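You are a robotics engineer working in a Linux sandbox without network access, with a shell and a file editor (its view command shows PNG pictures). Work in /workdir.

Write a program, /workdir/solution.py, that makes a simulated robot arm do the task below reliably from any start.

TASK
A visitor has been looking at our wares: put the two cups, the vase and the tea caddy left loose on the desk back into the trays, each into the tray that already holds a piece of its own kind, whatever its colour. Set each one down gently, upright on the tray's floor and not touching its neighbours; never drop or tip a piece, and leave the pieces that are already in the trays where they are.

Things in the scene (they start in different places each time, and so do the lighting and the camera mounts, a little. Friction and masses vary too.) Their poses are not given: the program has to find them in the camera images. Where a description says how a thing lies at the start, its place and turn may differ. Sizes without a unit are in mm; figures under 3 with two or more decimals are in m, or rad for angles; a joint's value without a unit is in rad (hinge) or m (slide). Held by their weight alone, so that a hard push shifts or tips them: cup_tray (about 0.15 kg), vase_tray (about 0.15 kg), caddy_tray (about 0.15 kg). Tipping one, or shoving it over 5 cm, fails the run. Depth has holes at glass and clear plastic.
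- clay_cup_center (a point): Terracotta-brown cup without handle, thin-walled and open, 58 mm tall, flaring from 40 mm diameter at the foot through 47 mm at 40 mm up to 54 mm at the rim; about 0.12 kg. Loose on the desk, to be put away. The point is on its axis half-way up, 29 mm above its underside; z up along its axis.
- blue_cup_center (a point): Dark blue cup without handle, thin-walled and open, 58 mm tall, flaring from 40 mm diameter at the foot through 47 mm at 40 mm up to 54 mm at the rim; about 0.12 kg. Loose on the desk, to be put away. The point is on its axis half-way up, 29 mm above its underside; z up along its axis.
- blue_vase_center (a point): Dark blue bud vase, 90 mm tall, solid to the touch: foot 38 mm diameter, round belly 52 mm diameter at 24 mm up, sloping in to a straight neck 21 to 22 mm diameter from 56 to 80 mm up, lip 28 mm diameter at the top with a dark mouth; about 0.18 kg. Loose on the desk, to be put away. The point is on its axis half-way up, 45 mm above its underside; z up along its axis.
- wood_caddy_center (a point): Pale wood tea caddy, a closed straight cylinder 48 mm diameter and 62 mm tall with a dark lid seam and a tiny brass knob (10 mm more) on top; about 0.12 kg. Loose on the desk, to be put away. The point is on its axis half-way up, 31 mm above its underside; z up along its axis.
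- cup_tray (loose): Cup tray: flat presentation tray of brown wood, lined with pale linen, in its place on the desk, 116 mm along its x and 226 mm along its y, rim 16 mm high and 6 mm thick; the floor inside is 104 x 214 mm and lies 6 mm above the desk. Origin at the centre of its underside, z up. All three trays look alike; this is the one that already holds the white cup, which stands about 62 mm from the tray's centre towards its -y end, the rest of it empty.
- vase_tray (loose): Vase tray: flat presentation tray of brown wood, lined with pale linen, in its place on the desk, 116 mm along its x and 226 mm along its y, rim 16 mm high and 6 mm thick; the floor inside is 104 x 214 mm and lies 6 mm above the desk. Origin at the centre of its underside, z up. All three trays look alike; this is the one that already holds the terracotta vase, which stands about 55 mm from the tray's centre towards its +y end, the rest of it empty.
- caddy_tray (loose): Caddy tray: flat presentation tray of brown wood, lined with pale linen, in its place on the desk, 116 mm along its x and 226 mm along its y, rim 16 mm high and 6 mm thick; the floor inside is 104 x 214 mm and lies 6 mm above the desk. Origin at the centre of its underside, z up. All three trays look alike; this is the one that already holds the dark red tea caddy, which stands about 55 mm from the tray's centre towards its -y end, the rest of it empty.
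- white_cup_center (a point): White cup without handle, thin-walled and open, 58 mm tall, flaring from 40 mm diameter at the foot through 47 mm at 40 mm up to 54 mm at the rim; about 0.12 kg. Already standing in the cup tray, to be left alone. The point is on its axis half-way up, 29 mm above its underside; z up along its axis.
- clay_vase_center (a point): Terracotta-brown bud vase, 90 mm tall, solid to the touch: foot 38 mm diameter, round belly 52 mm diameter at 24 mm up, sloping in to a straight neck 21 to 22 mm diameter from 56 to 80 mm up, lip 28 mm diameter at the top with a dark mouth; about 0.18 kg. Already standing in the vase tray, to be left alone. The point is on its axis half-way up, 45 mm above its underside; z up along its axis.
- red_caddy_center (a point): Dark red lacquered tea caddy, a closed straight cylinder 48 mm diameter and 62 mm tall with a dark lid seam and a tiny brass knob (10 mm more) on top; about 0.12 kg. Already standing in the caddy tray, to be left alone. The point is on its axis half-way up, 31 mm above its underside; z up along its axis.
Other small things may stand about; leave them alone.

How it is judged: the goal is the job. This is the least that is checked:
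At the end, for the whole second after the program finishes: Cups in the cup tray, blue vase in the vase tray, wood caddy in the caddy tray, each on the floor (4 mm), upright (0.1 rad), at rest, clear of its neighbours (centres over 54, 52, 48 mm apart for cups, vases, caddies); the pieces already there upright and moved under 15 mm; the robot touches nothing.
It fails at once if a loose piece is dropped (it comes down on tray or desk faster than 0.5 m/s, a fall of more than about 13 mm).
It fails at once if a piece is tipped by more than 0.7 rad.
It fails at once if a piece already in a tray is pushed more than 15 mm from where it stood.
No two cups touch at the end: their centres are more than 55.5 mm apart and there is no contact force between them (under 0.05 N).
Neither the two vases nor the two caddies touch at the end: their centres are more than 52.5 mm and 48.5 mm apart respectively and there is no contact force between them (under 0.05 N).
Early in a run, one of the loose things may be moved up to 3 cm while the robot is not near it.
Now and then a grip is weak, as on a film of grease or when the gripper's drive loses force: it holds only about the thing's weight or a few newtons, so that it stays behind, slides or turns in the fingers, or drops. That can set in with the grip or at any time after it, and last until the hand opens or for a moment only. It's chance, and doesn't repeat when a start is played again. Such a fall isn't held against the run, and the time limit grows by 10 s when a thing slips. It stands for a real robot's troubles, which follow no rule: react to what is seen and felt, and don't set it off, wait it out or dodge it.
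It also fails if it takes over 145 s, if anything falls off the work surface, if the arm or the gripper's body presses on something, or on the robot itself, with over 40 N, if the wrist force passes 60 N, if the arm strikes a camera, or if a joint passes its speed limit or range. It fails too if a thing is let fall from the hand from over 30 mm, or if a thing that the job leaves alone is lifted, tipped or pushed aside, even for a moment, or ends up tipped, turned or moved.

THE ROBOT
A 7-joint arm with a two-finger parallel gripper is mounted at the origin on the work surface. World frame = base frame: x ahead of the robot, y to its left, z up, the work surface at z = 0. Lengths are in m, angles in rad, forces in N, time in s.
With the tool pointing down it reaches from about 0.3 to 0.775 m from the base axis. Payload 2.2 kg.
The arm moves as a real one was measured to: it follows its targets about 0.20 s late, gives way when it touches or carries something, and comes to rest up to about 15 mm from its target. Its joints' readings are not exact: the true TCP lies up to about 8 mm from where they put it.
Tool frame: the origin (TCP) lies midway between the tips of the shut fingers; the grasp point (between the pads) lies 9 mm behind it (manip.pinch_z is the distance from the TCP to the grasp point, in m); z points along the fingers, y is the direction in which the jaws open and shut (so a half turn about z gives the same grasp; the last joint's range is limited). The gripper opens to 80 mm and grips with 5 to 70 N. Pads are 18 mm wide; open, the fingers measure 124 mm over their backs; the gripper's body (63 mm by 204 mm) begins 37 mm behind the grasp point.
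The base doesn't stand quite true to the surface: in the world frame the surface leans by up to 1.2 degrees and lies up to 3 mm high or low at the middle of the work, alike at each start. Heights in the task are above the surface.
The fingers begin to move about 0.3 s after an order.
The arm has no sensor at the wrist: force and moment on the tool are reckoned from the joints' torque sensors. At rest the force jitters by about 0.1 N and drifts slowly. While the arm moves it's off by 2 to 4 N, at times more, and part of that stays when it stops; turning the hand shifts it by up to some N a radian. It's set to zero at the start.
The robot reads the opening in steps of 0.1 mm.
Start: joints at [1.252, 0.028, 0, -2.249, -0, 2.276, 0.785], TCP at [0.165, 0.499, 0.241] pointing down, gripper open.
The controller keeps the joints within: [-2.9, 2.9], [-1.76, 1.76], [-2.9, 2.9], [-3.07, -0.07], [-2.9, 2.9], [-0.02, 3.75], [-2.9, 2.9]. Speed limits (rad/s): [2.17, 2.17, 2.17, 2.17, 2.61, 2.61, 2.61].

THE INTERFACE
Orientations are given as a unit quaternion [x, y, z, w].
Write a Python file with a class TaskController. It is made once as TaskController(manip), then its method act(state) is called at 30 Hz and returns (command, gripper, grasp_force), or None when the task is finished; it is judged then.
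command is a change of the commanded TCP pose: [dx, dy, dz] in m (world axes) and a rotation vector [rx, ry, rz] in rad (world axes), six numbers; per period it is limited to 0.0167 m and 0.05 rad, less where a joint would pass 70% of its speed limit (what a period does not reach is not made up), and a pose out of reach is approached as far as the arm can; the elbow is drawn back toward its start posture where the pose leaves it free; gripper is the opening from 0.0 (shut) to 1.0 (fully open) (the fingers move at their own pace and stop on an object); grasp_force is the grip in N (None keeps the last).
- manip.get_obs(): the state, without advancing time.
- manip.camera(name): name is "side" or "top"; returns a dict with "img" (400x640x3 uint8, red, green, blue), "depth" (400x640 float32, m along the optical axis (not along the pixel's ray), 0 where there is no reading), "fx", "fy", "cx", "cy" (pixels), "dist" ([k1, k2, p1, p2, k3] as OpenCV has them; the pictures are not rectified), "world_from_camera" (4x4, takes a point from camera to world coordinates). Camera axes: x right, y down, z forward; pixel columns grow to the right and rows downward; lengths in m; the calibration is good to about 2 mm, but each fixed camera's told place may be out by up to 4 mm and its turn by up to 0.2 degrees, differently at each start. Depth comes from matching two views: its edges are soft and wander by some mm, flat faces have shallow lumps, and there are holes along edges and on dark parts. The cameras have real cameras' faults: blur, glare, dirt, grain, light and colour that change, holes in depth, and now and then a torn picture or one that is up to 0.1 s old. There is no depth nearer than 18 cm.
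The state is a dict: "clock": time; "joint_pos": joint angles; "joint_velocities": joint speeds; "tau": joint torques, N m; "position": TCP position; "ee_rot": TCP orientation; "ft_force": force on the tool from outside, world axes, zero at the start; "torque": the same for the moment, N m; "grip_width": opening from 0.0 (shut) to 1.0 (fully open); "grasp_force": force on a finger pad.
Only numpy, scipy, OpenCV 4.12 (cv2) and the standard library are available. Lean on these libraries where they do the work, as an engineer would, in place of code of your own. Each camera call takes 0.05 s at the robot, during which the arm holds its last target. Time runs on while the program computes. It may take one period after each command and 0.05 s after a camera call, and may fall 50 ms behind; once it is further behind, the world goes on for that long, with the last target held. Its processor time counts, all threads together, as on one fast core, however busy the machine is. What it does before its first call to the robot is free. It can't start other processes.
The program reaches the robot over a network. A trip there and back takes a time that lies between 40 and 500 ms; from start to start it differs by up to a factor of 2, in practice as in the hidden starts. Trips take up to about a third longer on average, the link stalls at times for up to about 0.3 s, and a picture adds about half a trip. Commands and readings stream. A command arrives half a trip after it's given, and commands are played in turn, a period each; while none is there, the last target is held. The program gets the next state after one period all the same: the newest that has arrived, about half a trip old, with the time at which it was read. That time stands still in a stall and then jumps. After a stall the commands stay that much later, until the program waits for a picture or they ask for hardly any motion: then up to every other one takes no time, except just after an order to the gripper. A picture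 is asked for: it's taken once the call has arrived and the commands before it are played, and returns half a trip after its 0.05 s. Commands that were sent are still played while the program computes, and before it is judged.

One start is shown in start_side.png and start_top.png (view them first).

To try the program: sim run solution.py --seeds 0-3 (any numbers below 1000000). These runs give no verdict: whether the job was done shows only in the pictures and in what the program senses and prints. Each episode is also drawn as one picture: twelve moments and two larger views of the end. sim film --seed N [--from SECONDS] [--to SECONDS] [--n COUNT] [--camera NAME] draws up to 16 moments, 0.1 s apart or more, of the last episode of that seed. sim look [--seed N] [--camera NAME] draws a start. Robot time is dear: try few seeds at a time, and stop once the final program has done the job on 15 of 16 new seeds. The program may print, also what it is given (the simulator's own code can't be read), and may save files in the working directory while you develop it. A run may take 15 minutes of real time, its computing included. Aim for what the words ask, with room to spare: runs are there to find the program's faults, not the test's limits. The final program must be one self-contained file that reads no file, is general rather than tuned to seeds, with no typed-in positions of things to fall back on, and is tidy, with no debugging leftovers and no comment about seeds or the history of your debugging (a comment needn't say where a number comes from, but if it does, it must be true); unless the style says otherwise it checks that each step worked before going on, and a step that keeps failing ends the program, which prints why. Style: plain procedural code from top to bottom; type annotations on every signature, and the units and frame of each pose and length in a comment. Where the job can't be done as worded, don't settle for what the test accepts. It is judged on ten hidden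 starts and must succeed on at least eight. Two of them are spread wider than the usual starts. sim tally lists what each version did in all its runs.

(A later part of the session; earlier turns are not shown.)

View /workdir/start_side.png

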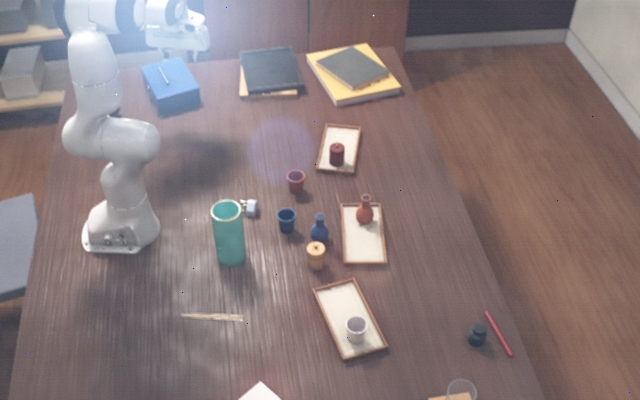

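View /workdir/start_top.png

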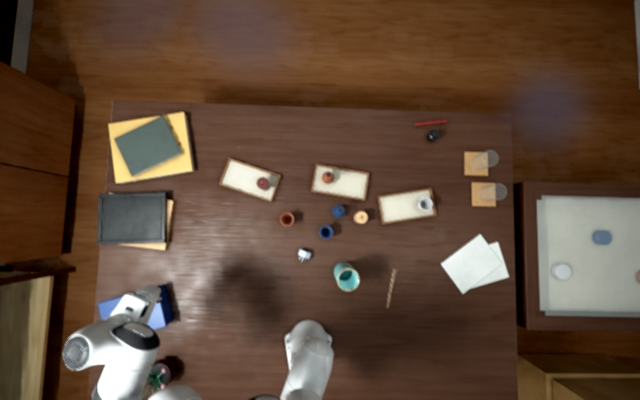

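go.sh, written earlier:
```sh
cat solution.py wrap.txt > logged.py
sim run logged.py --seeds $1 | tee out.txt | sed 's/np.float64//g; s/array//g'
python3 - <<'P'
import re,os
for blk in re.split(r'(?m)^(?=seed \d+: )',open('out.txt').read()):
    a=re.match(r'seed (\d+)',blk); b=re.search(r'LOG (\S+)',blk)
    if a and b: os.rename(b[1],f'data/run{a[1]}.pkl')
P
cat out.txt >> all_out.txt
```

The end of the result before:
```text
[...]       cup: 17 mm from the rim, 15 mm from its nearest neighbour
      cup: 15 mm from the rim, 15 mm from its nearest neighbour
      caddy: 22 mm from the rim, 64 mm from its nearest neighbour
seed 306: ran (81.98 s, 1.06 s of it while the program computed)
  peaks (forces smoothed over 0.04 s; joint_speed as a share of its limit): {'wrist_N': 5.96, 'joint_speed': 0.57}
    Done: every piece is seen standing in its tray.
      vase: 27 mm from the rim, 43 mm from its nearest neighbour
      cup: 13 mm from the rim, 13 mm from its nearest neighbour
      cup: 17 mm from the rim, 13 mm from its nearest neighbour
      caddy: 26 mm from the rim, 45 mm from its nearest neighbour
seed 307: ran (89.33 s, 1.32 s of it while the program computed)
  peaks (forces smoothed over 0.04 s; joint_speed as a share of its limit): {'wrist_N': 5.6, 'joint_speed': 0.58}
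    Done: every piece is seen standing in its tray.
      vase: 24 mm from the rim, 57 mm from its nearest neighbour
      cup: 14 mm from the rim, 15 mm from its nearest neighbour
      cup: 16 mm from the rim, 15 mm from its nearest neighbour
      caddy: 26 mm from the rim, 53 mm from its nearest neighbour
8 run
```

```bash
cd /workdir; sim run solution.py --seeds 308-315 | tee f4.txt | grep -v -e printed -e drawn; python3 - <<'E'
import cv2,numpy as np,glob
ims=[cv2.imread(glob.glob(f'pics/film_*_{s}.png')[0]) for s in range(300,316)]
t=[cv2.resize(i[675+80:1125-20,600+170:600+490],None,fx=1.4,fy=1.4,interpolation=cv2.INTER_CUBIC) for i in ims]
cv2.imwrite('pics/m.png',np.vstack([np.hstack(t[k:k+4]) for k in range(0,16,4)]))
E
sim tally; md5sum solution.py
```

View /workdir/pics/m.png

```text
seed 308: ran (86.94 s, 1.04 s of it while the program computed)
  peaks (forces smoothed over 0.04 s; joint_speed as a share of its limit): {'wrist_N': 4.66, 'joint_speed': 0.58}
    Done: every piece is seen standing in its tray.
      vase: 26 mm from the rim, 57 mm from its nearest neighbour
      cup: 15 mm from the rim, 15 mm from its nearest neighbour
      cup: 13 mm from the rim, 15 mm from its nearest neighbour
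      caddy: 27 mm from the rim, 63 mm from its nearest neighbour
seed 309: ran (112.02 s, 1.44 s of it while the program computed)
  peaks (forces smoothed over 0.04 s; joint_speed as a share of its limit): {'wrist_N': 5.33, 'joint_speed': 0.54}
    The grip on the vase is weak: gripping again.
    At 17 s, with the vase: the jaws closed to 0 mm with 0 N.
    Done: every piece is seen standing in its tray.
      vase: 26 mm from the rim, 59 mm from its nearest neighbour
      cup: 12 mm from the rim, 18 mm from its nearest neighbour
      cup: 13 mm from the rim, 18 mm from its nearest neighbour
      caddy: 24 mm from the rim, 59 mm from its nearest neighbour
seed 310: ran (93.7 s, 1.02 s of it while the program computed)
  peaks (forces smoothed over 0.04 s; joint_speed as a share of its limit): {'wrist_N': 6.35, 'joint_speed': 0.54}
    Done: every piece is seen standing in its tray.
      vase: 27 mm from the rim, 46 mm from its nearest neighbour
      cup: 9 mm from the rim, 22 mm from its nearest neighbour
      cup: 19 mm from the rim, 14 mm from its nearest neighbour
      caddy: 24 mm from the rim, 59 mm from its nearest neighbour
seed 311: ran (100.62 s, 1.28 s of it while the program computed)
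  peaks (forces smoothed over 0.04 s; joint_speed as a share of its limit): {'wrist_N': 5.27, 'joint_speed': 0.54}
    At 79 s, with the caddy: it slipped out of the fingers.
    Done: every piece is seen standing in its tray.
      vase: 25 mm from the rim, 63 mm from its nearest neighbour
      cup: 12 mm from the rim, 17 mm from its nearest neighbour
      cup: 17 mm from the rim, 17 mm from its nearest neighbour
      caddy: 23 mm from the rim, 50 mm from its nearest neighbour
seed 312: ran (99.0 s, 1.2 s of it while the program computed)
  peaks (forces smoothed over 0.04 s; joint_speed as a share of its limit): {'wrist_N': 5.43, 'joint_speed': 0.53}
    Done: every piece is seen standing in its tray.
      vase: 26 mm from the rim, 60 mm from its nearest neighbour
      cup: 16 mm from the rim, 18 mm from its nearest neighbour
      cup: 9 mm from the rim, 21 mm from its nearest neighbour
      caddy: 24 mm from the rim, 58 mm from its nearest neighbour
seed 313: ran (85.68 s, 0.94 s of it while the program computed)
  peaks (forces smoothed over 0.04 s; joint_speed as a share of its limit): {'wrist_N': 5.1, 'joint_speed': 0.54}
    Done: every piece is seen standing in its tray.
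      vase: 24 mm from the rim, 65 mm from its nearest neighbour
      cup: 19 mm from the rim, 13 mm from its nearest neighbour
      cup: 14 mm from the rim, 17 mm from its nearest neighbour
      caddy: 25 mm from the rim, 64 mm from its nearest neighbour
seed 314: ran (88.33 s, 1.3 s of it while the program computed)
  peaks (forces smoothed over 0.04 s; joint_speed as a share of its limit): {'wrist_N': 4.75, 'joint_speed': 0.54}
    At 7 s, with the vase: a vase has moved since the last look.
    Done: every piece is seen standing in its tray.
      vase: 27 mm from the rim, 55 mm from its nearest neighbour
      cup: 14 mm from the rim, 17 mm from its nearest neighbour
      cup: 16 mm from the rim, 17 mm from its nearest neighbour
      caddy: 23 mm from the rim, 64 mm from its nearest neighbour
seed 315: ran (95.2 s, 1.05 s of it while the program computed)
  peaks (forces smoothed over 0.04 s; joint_speed as a share of its limit): {'wrist_N': 5.45, 'joint_speed': 0.52}
    Done: every piece is seen standing in its tray.
      vase: 26 mm from the rim, 50 mm from its nearest neighbour
      cup: 17 mm from the rim, 13 mm from its nearest neighbour
      cup: 12 mm from the rim, 17 mm from its nearest neighbour
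      caddy: 28 mm from the rim, 53 mm from its nearest neighbour
8 run
versions 1-1: 1 runs
version 2, cap.py: 11 runs, on seeds 1-11; peak wrist force 0 N, highest fall 0 mm, largest shift of a thing to be left alone 0 mm
version 3, exp1.py: 1 runs, on seeds 5; peak wrist force 2 N, highest fall 0 mm, largest shift of a thing to be left alone 0 mm
version 4, logged.py: 2 runs, on seeds 0-1; peak wrist force 10 N, highest fall 0 mm, largest shift of a thing to be left alone 0 mm
version 5, logged.py: 2 runs, on seeds 2-3; peak wrist force 4 N, highest fall 0 mm, largest shift of a thing to be left alone 0 mm
version 6, logged.py: 6 runs, on seeds 4-9; peak wrist force 8 N, highest fall 0 mm, largest shift of a thing to be left alone 0 mm
version 7, logged.py: 8 runs, on seeds 12-19; peak wrist force 7 N, highest fall 0 mm, largest shift of a thing to be left alone 0 mm
version 8, logged.py: 6 runs, on seeds 18-23; peak wrist force 5 N, highest fall 0 mm, largest shift of a thing to be left alone 0 mm
version 9, solution.py: 8 runs, on seeds 100-107; peak wrist force 7 N, highest fall 0 mm, largest shift of a thing to be left alone 0 mm
version 10, logged.py: 1 runs, on seeds 106; peak wrist force 2 N, highest fall 0 mm, largest shift of a thing to be left alone 0 mm
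version 11, logged.py: 1 runs, on seeds 106; peak wrist force 5 N, highest fall 0 mm, largest shift of a thing to be left alone 0 mm
version 12, solution.py: 8 runs, on seeds 200-207; peak wrist force 6 N, highest fall 0 mm, largest shift of a thing to be left alone 0 mm
version 13, solution.py as it stands: 16 runs, on seeds 300-315; peak wrist force 6 N, highest fall 4 mm, largest shift of a thing to be left alone 0 mm
a77ce1f52e245bc058cab13702c5e63b  solution.py
```

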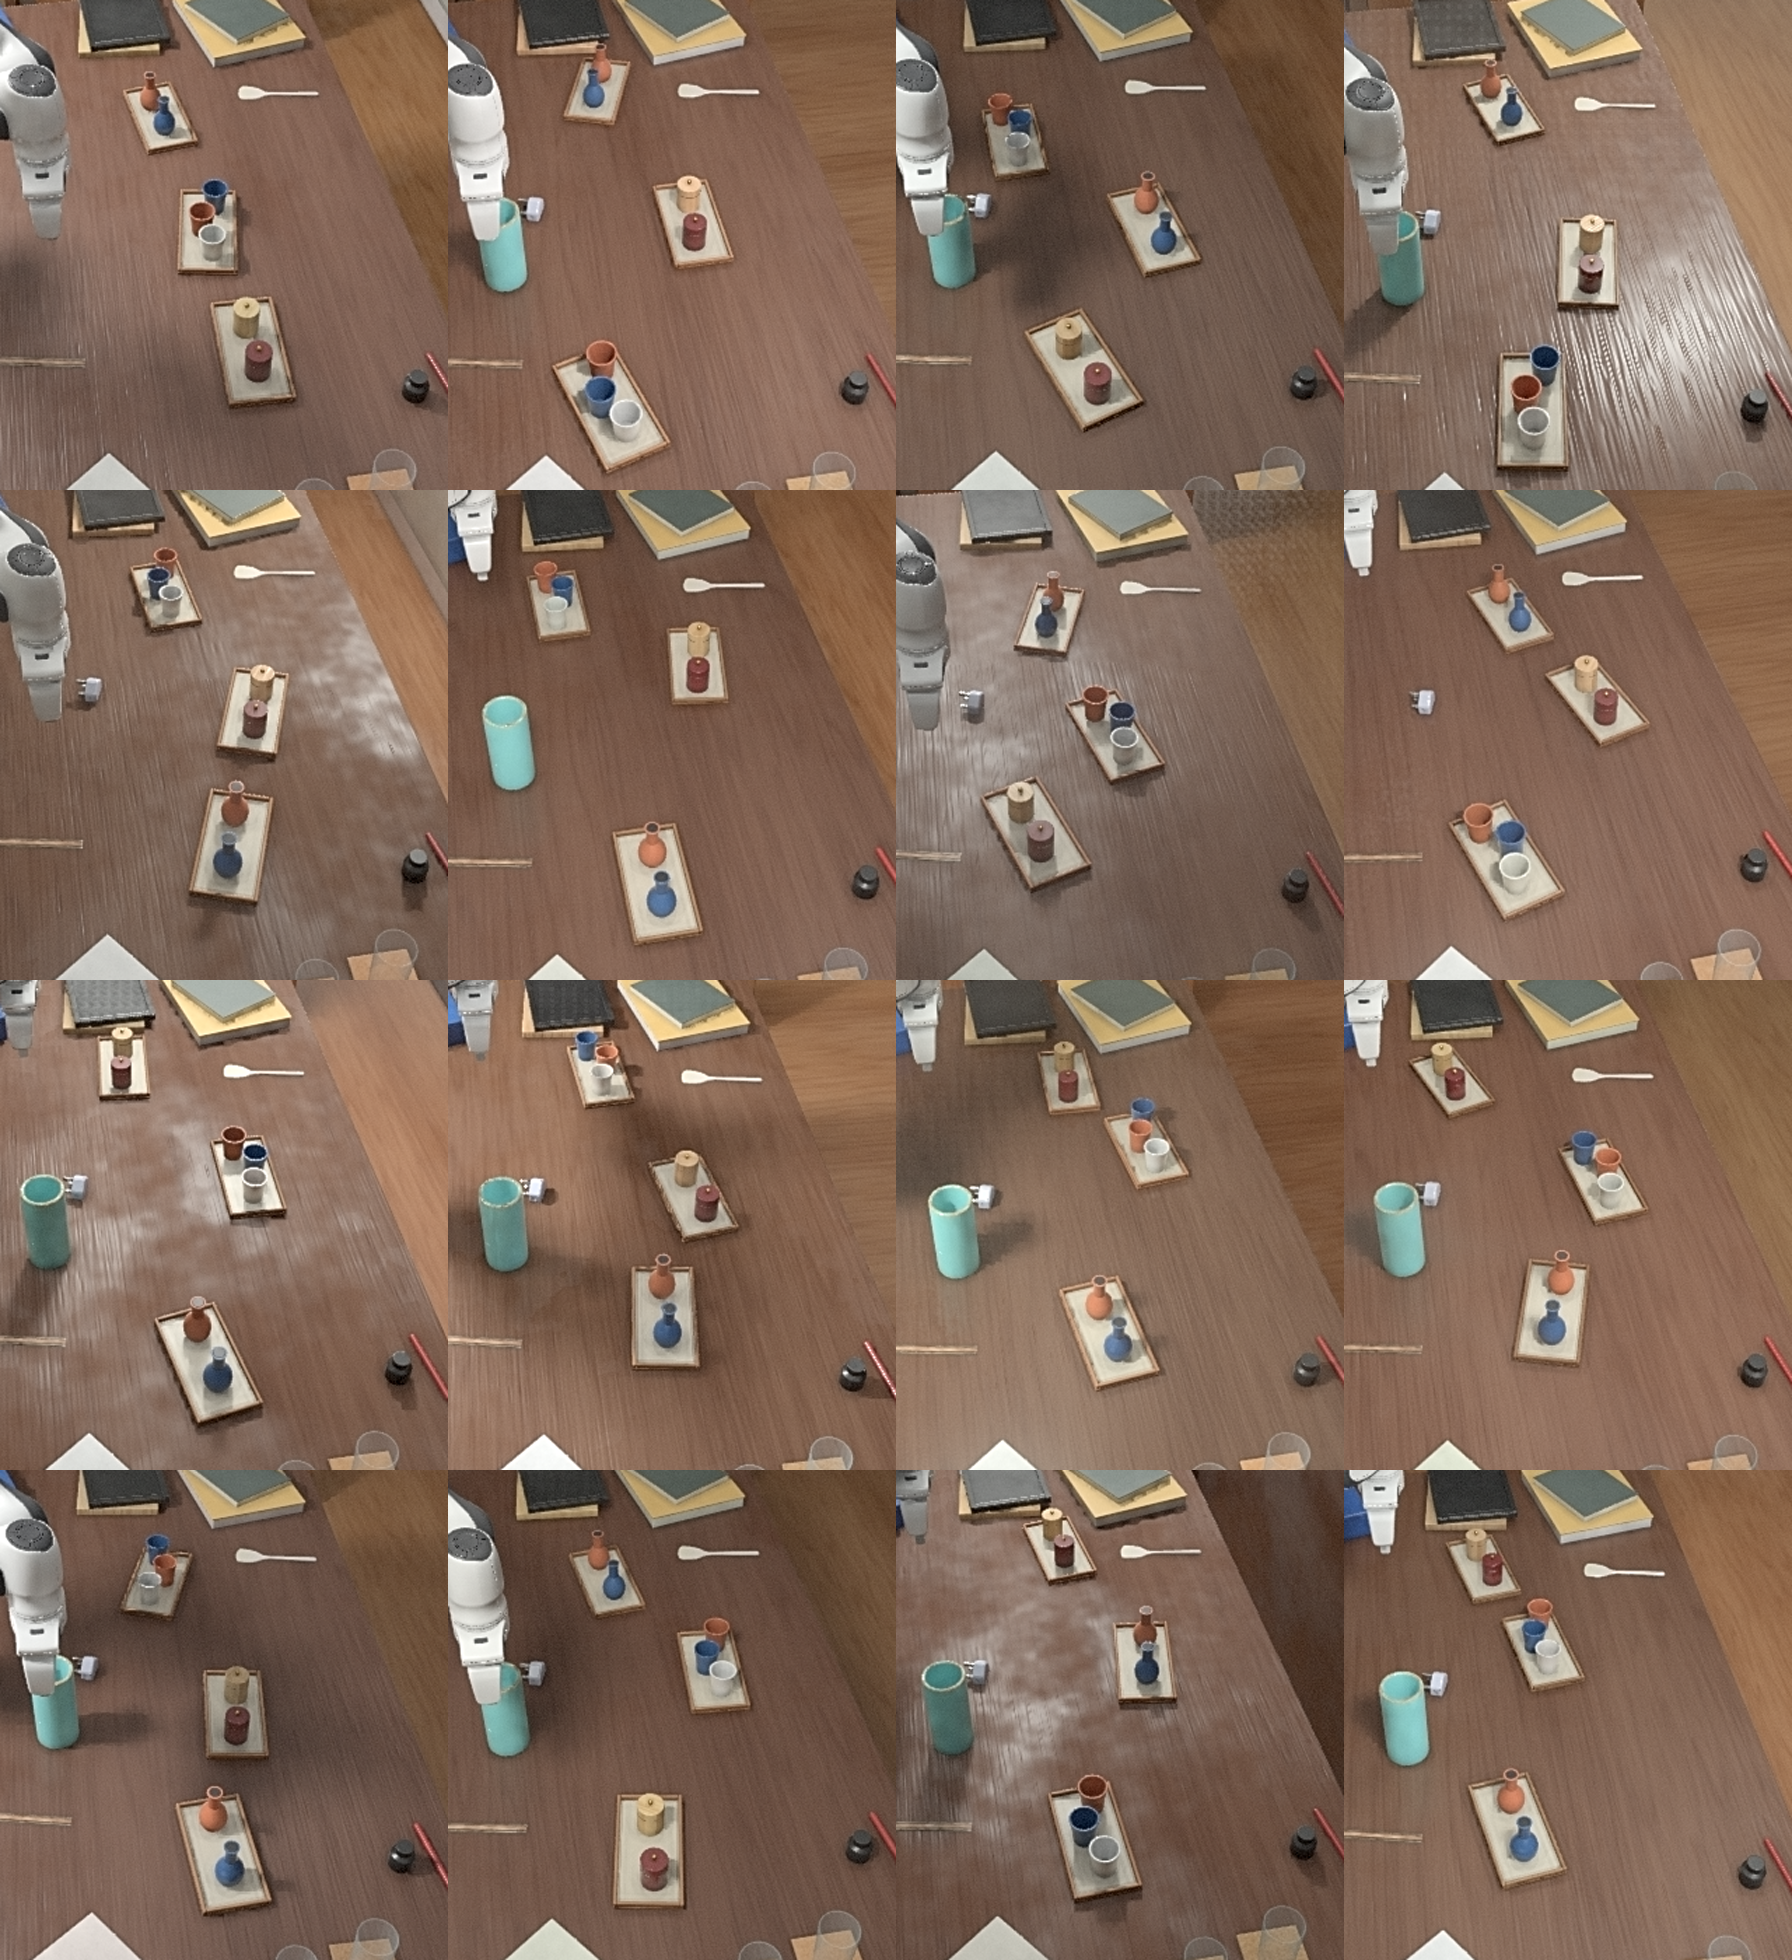

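```bash
cd /workdir; a=$(sim film --seed 309 --from 1 --to 16 --n 16 --camera side | grep -o '/workdir.*png'); cp $a pics/a.png; b=$(sim film --seed 311 --from 73.5 --to 79 --n 16 --camera side | grep -o '/workdir.*png'); cp $b pics/b.png; python3 -c "
import cv2;print(cv2.imread('pics/a.png').shape)"
```

View /workdir/pics/a.png

View /workdir/pics/b.png

```text
(900, 1200, 3)
```

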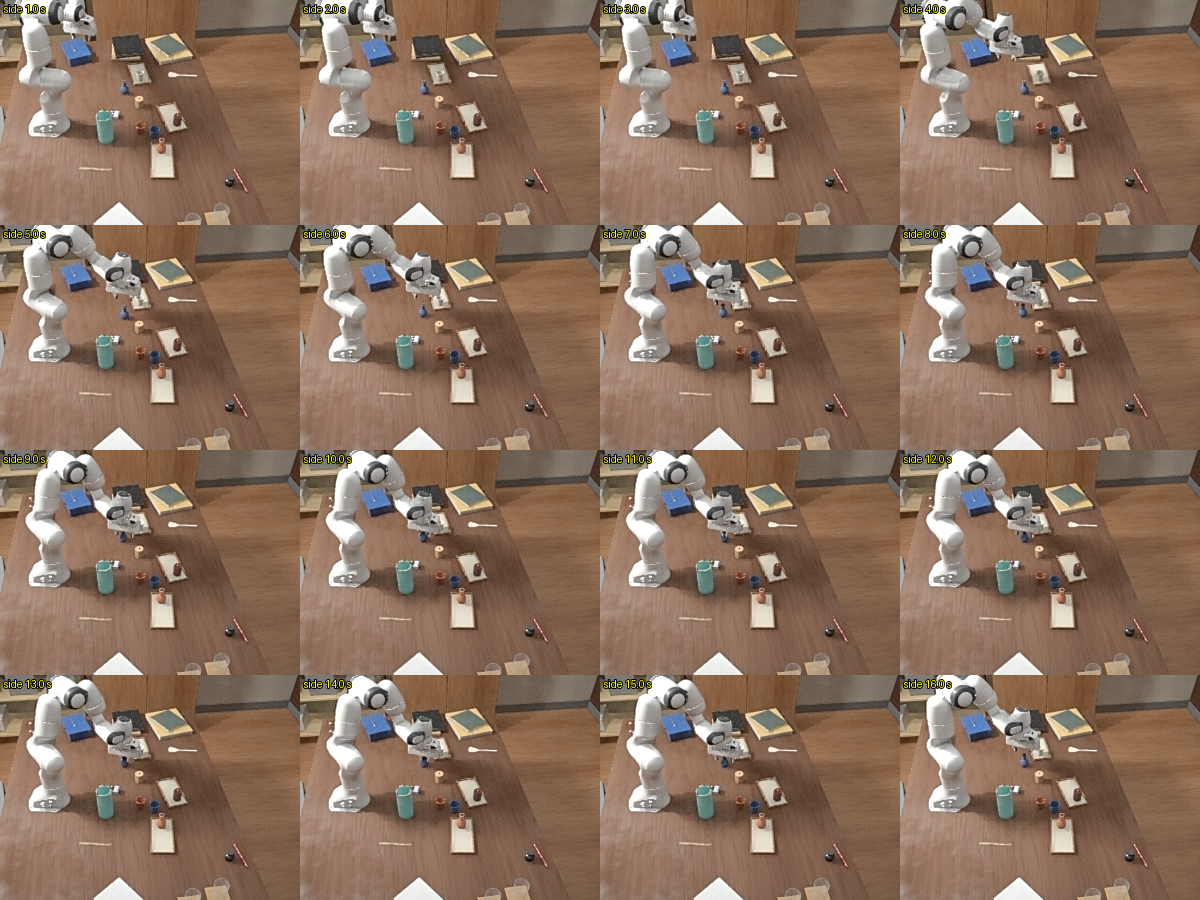

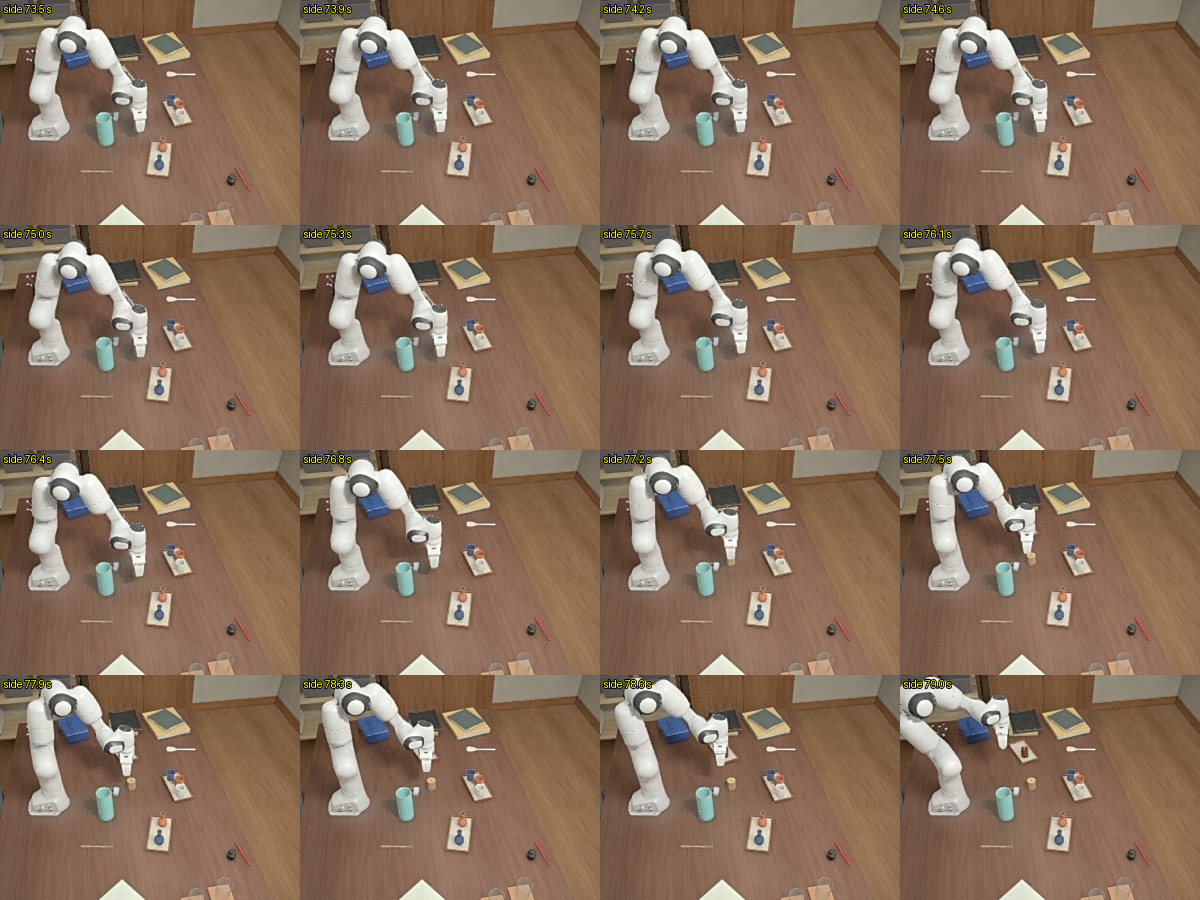

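```bash
cd /workdir; a=$(sim film --seed 309 --from 5.4 --to 14.4 --n 16 --camera side | grep -o '/workdir.*png'); python3 -c "
import cv2,numpy as np
im=cv2.imread('$a'); T=[]
for k in range(16):
    t=im[k//4*225:k//4*225+225,k%4*300:k%4*300+300]; c=cv2.resize(t[55:105,100:150],None,fx=7,fy=7,interpolation=cv2.INTER_CUBIC); c[:14,:70]=t[:14,:70]; cv2.line(c,(172,0),(172,349),(0,255,0)); T.append(c)
cv2.imwrite('pics/a.png',np.vstack([np.hstack(T[k:k+4]) for k in range(0,16,4)]))"
mkdir -p dev; mv cap.py exp1.py dev.py per.py t[0-9].py v.py an.py cal*.py pl*.py logged.py dev_solution.py wrap.txt go.sh *.txt dev/ 2>/dev/null; rm -rf data __pycache__; ls; md5sum solution.py
```

View /workdir/pics/a.png

```text
dev
pics
solution.py
start_side.png
start_top.png
a77ce1f52e245bc058cab13702c5e63b  solution.py
```

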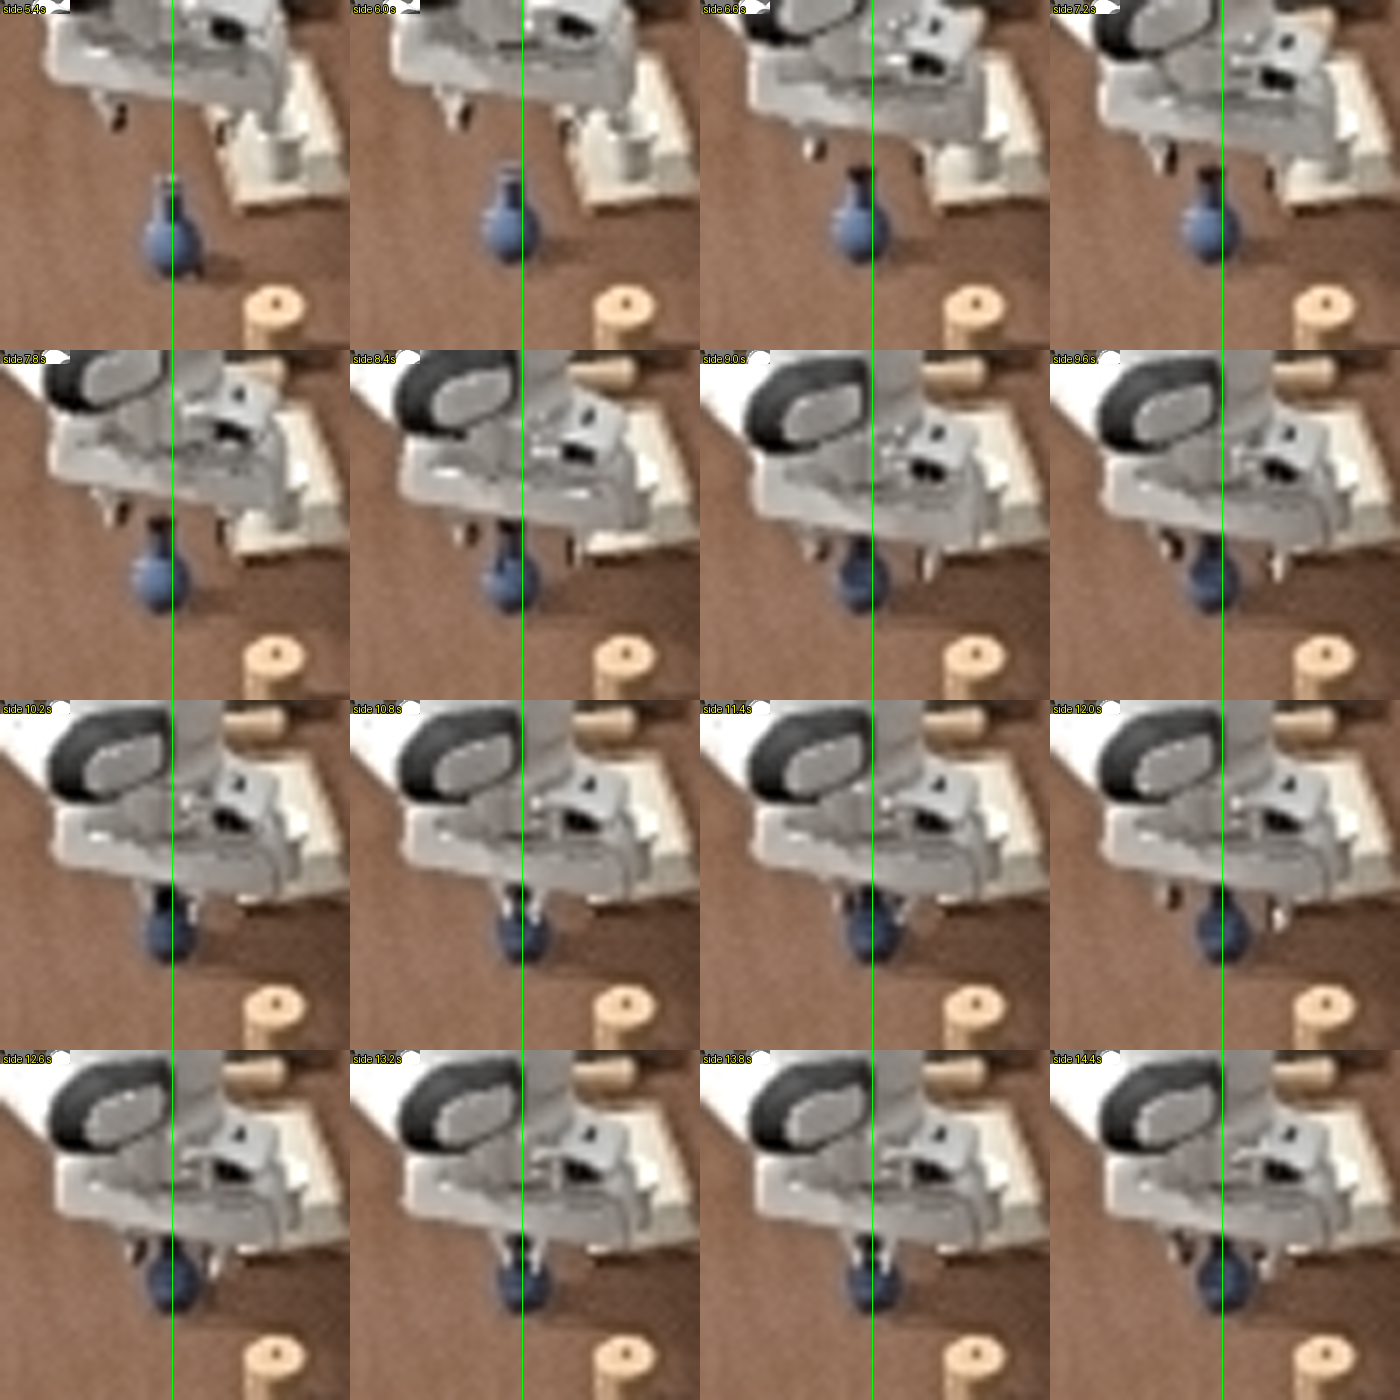

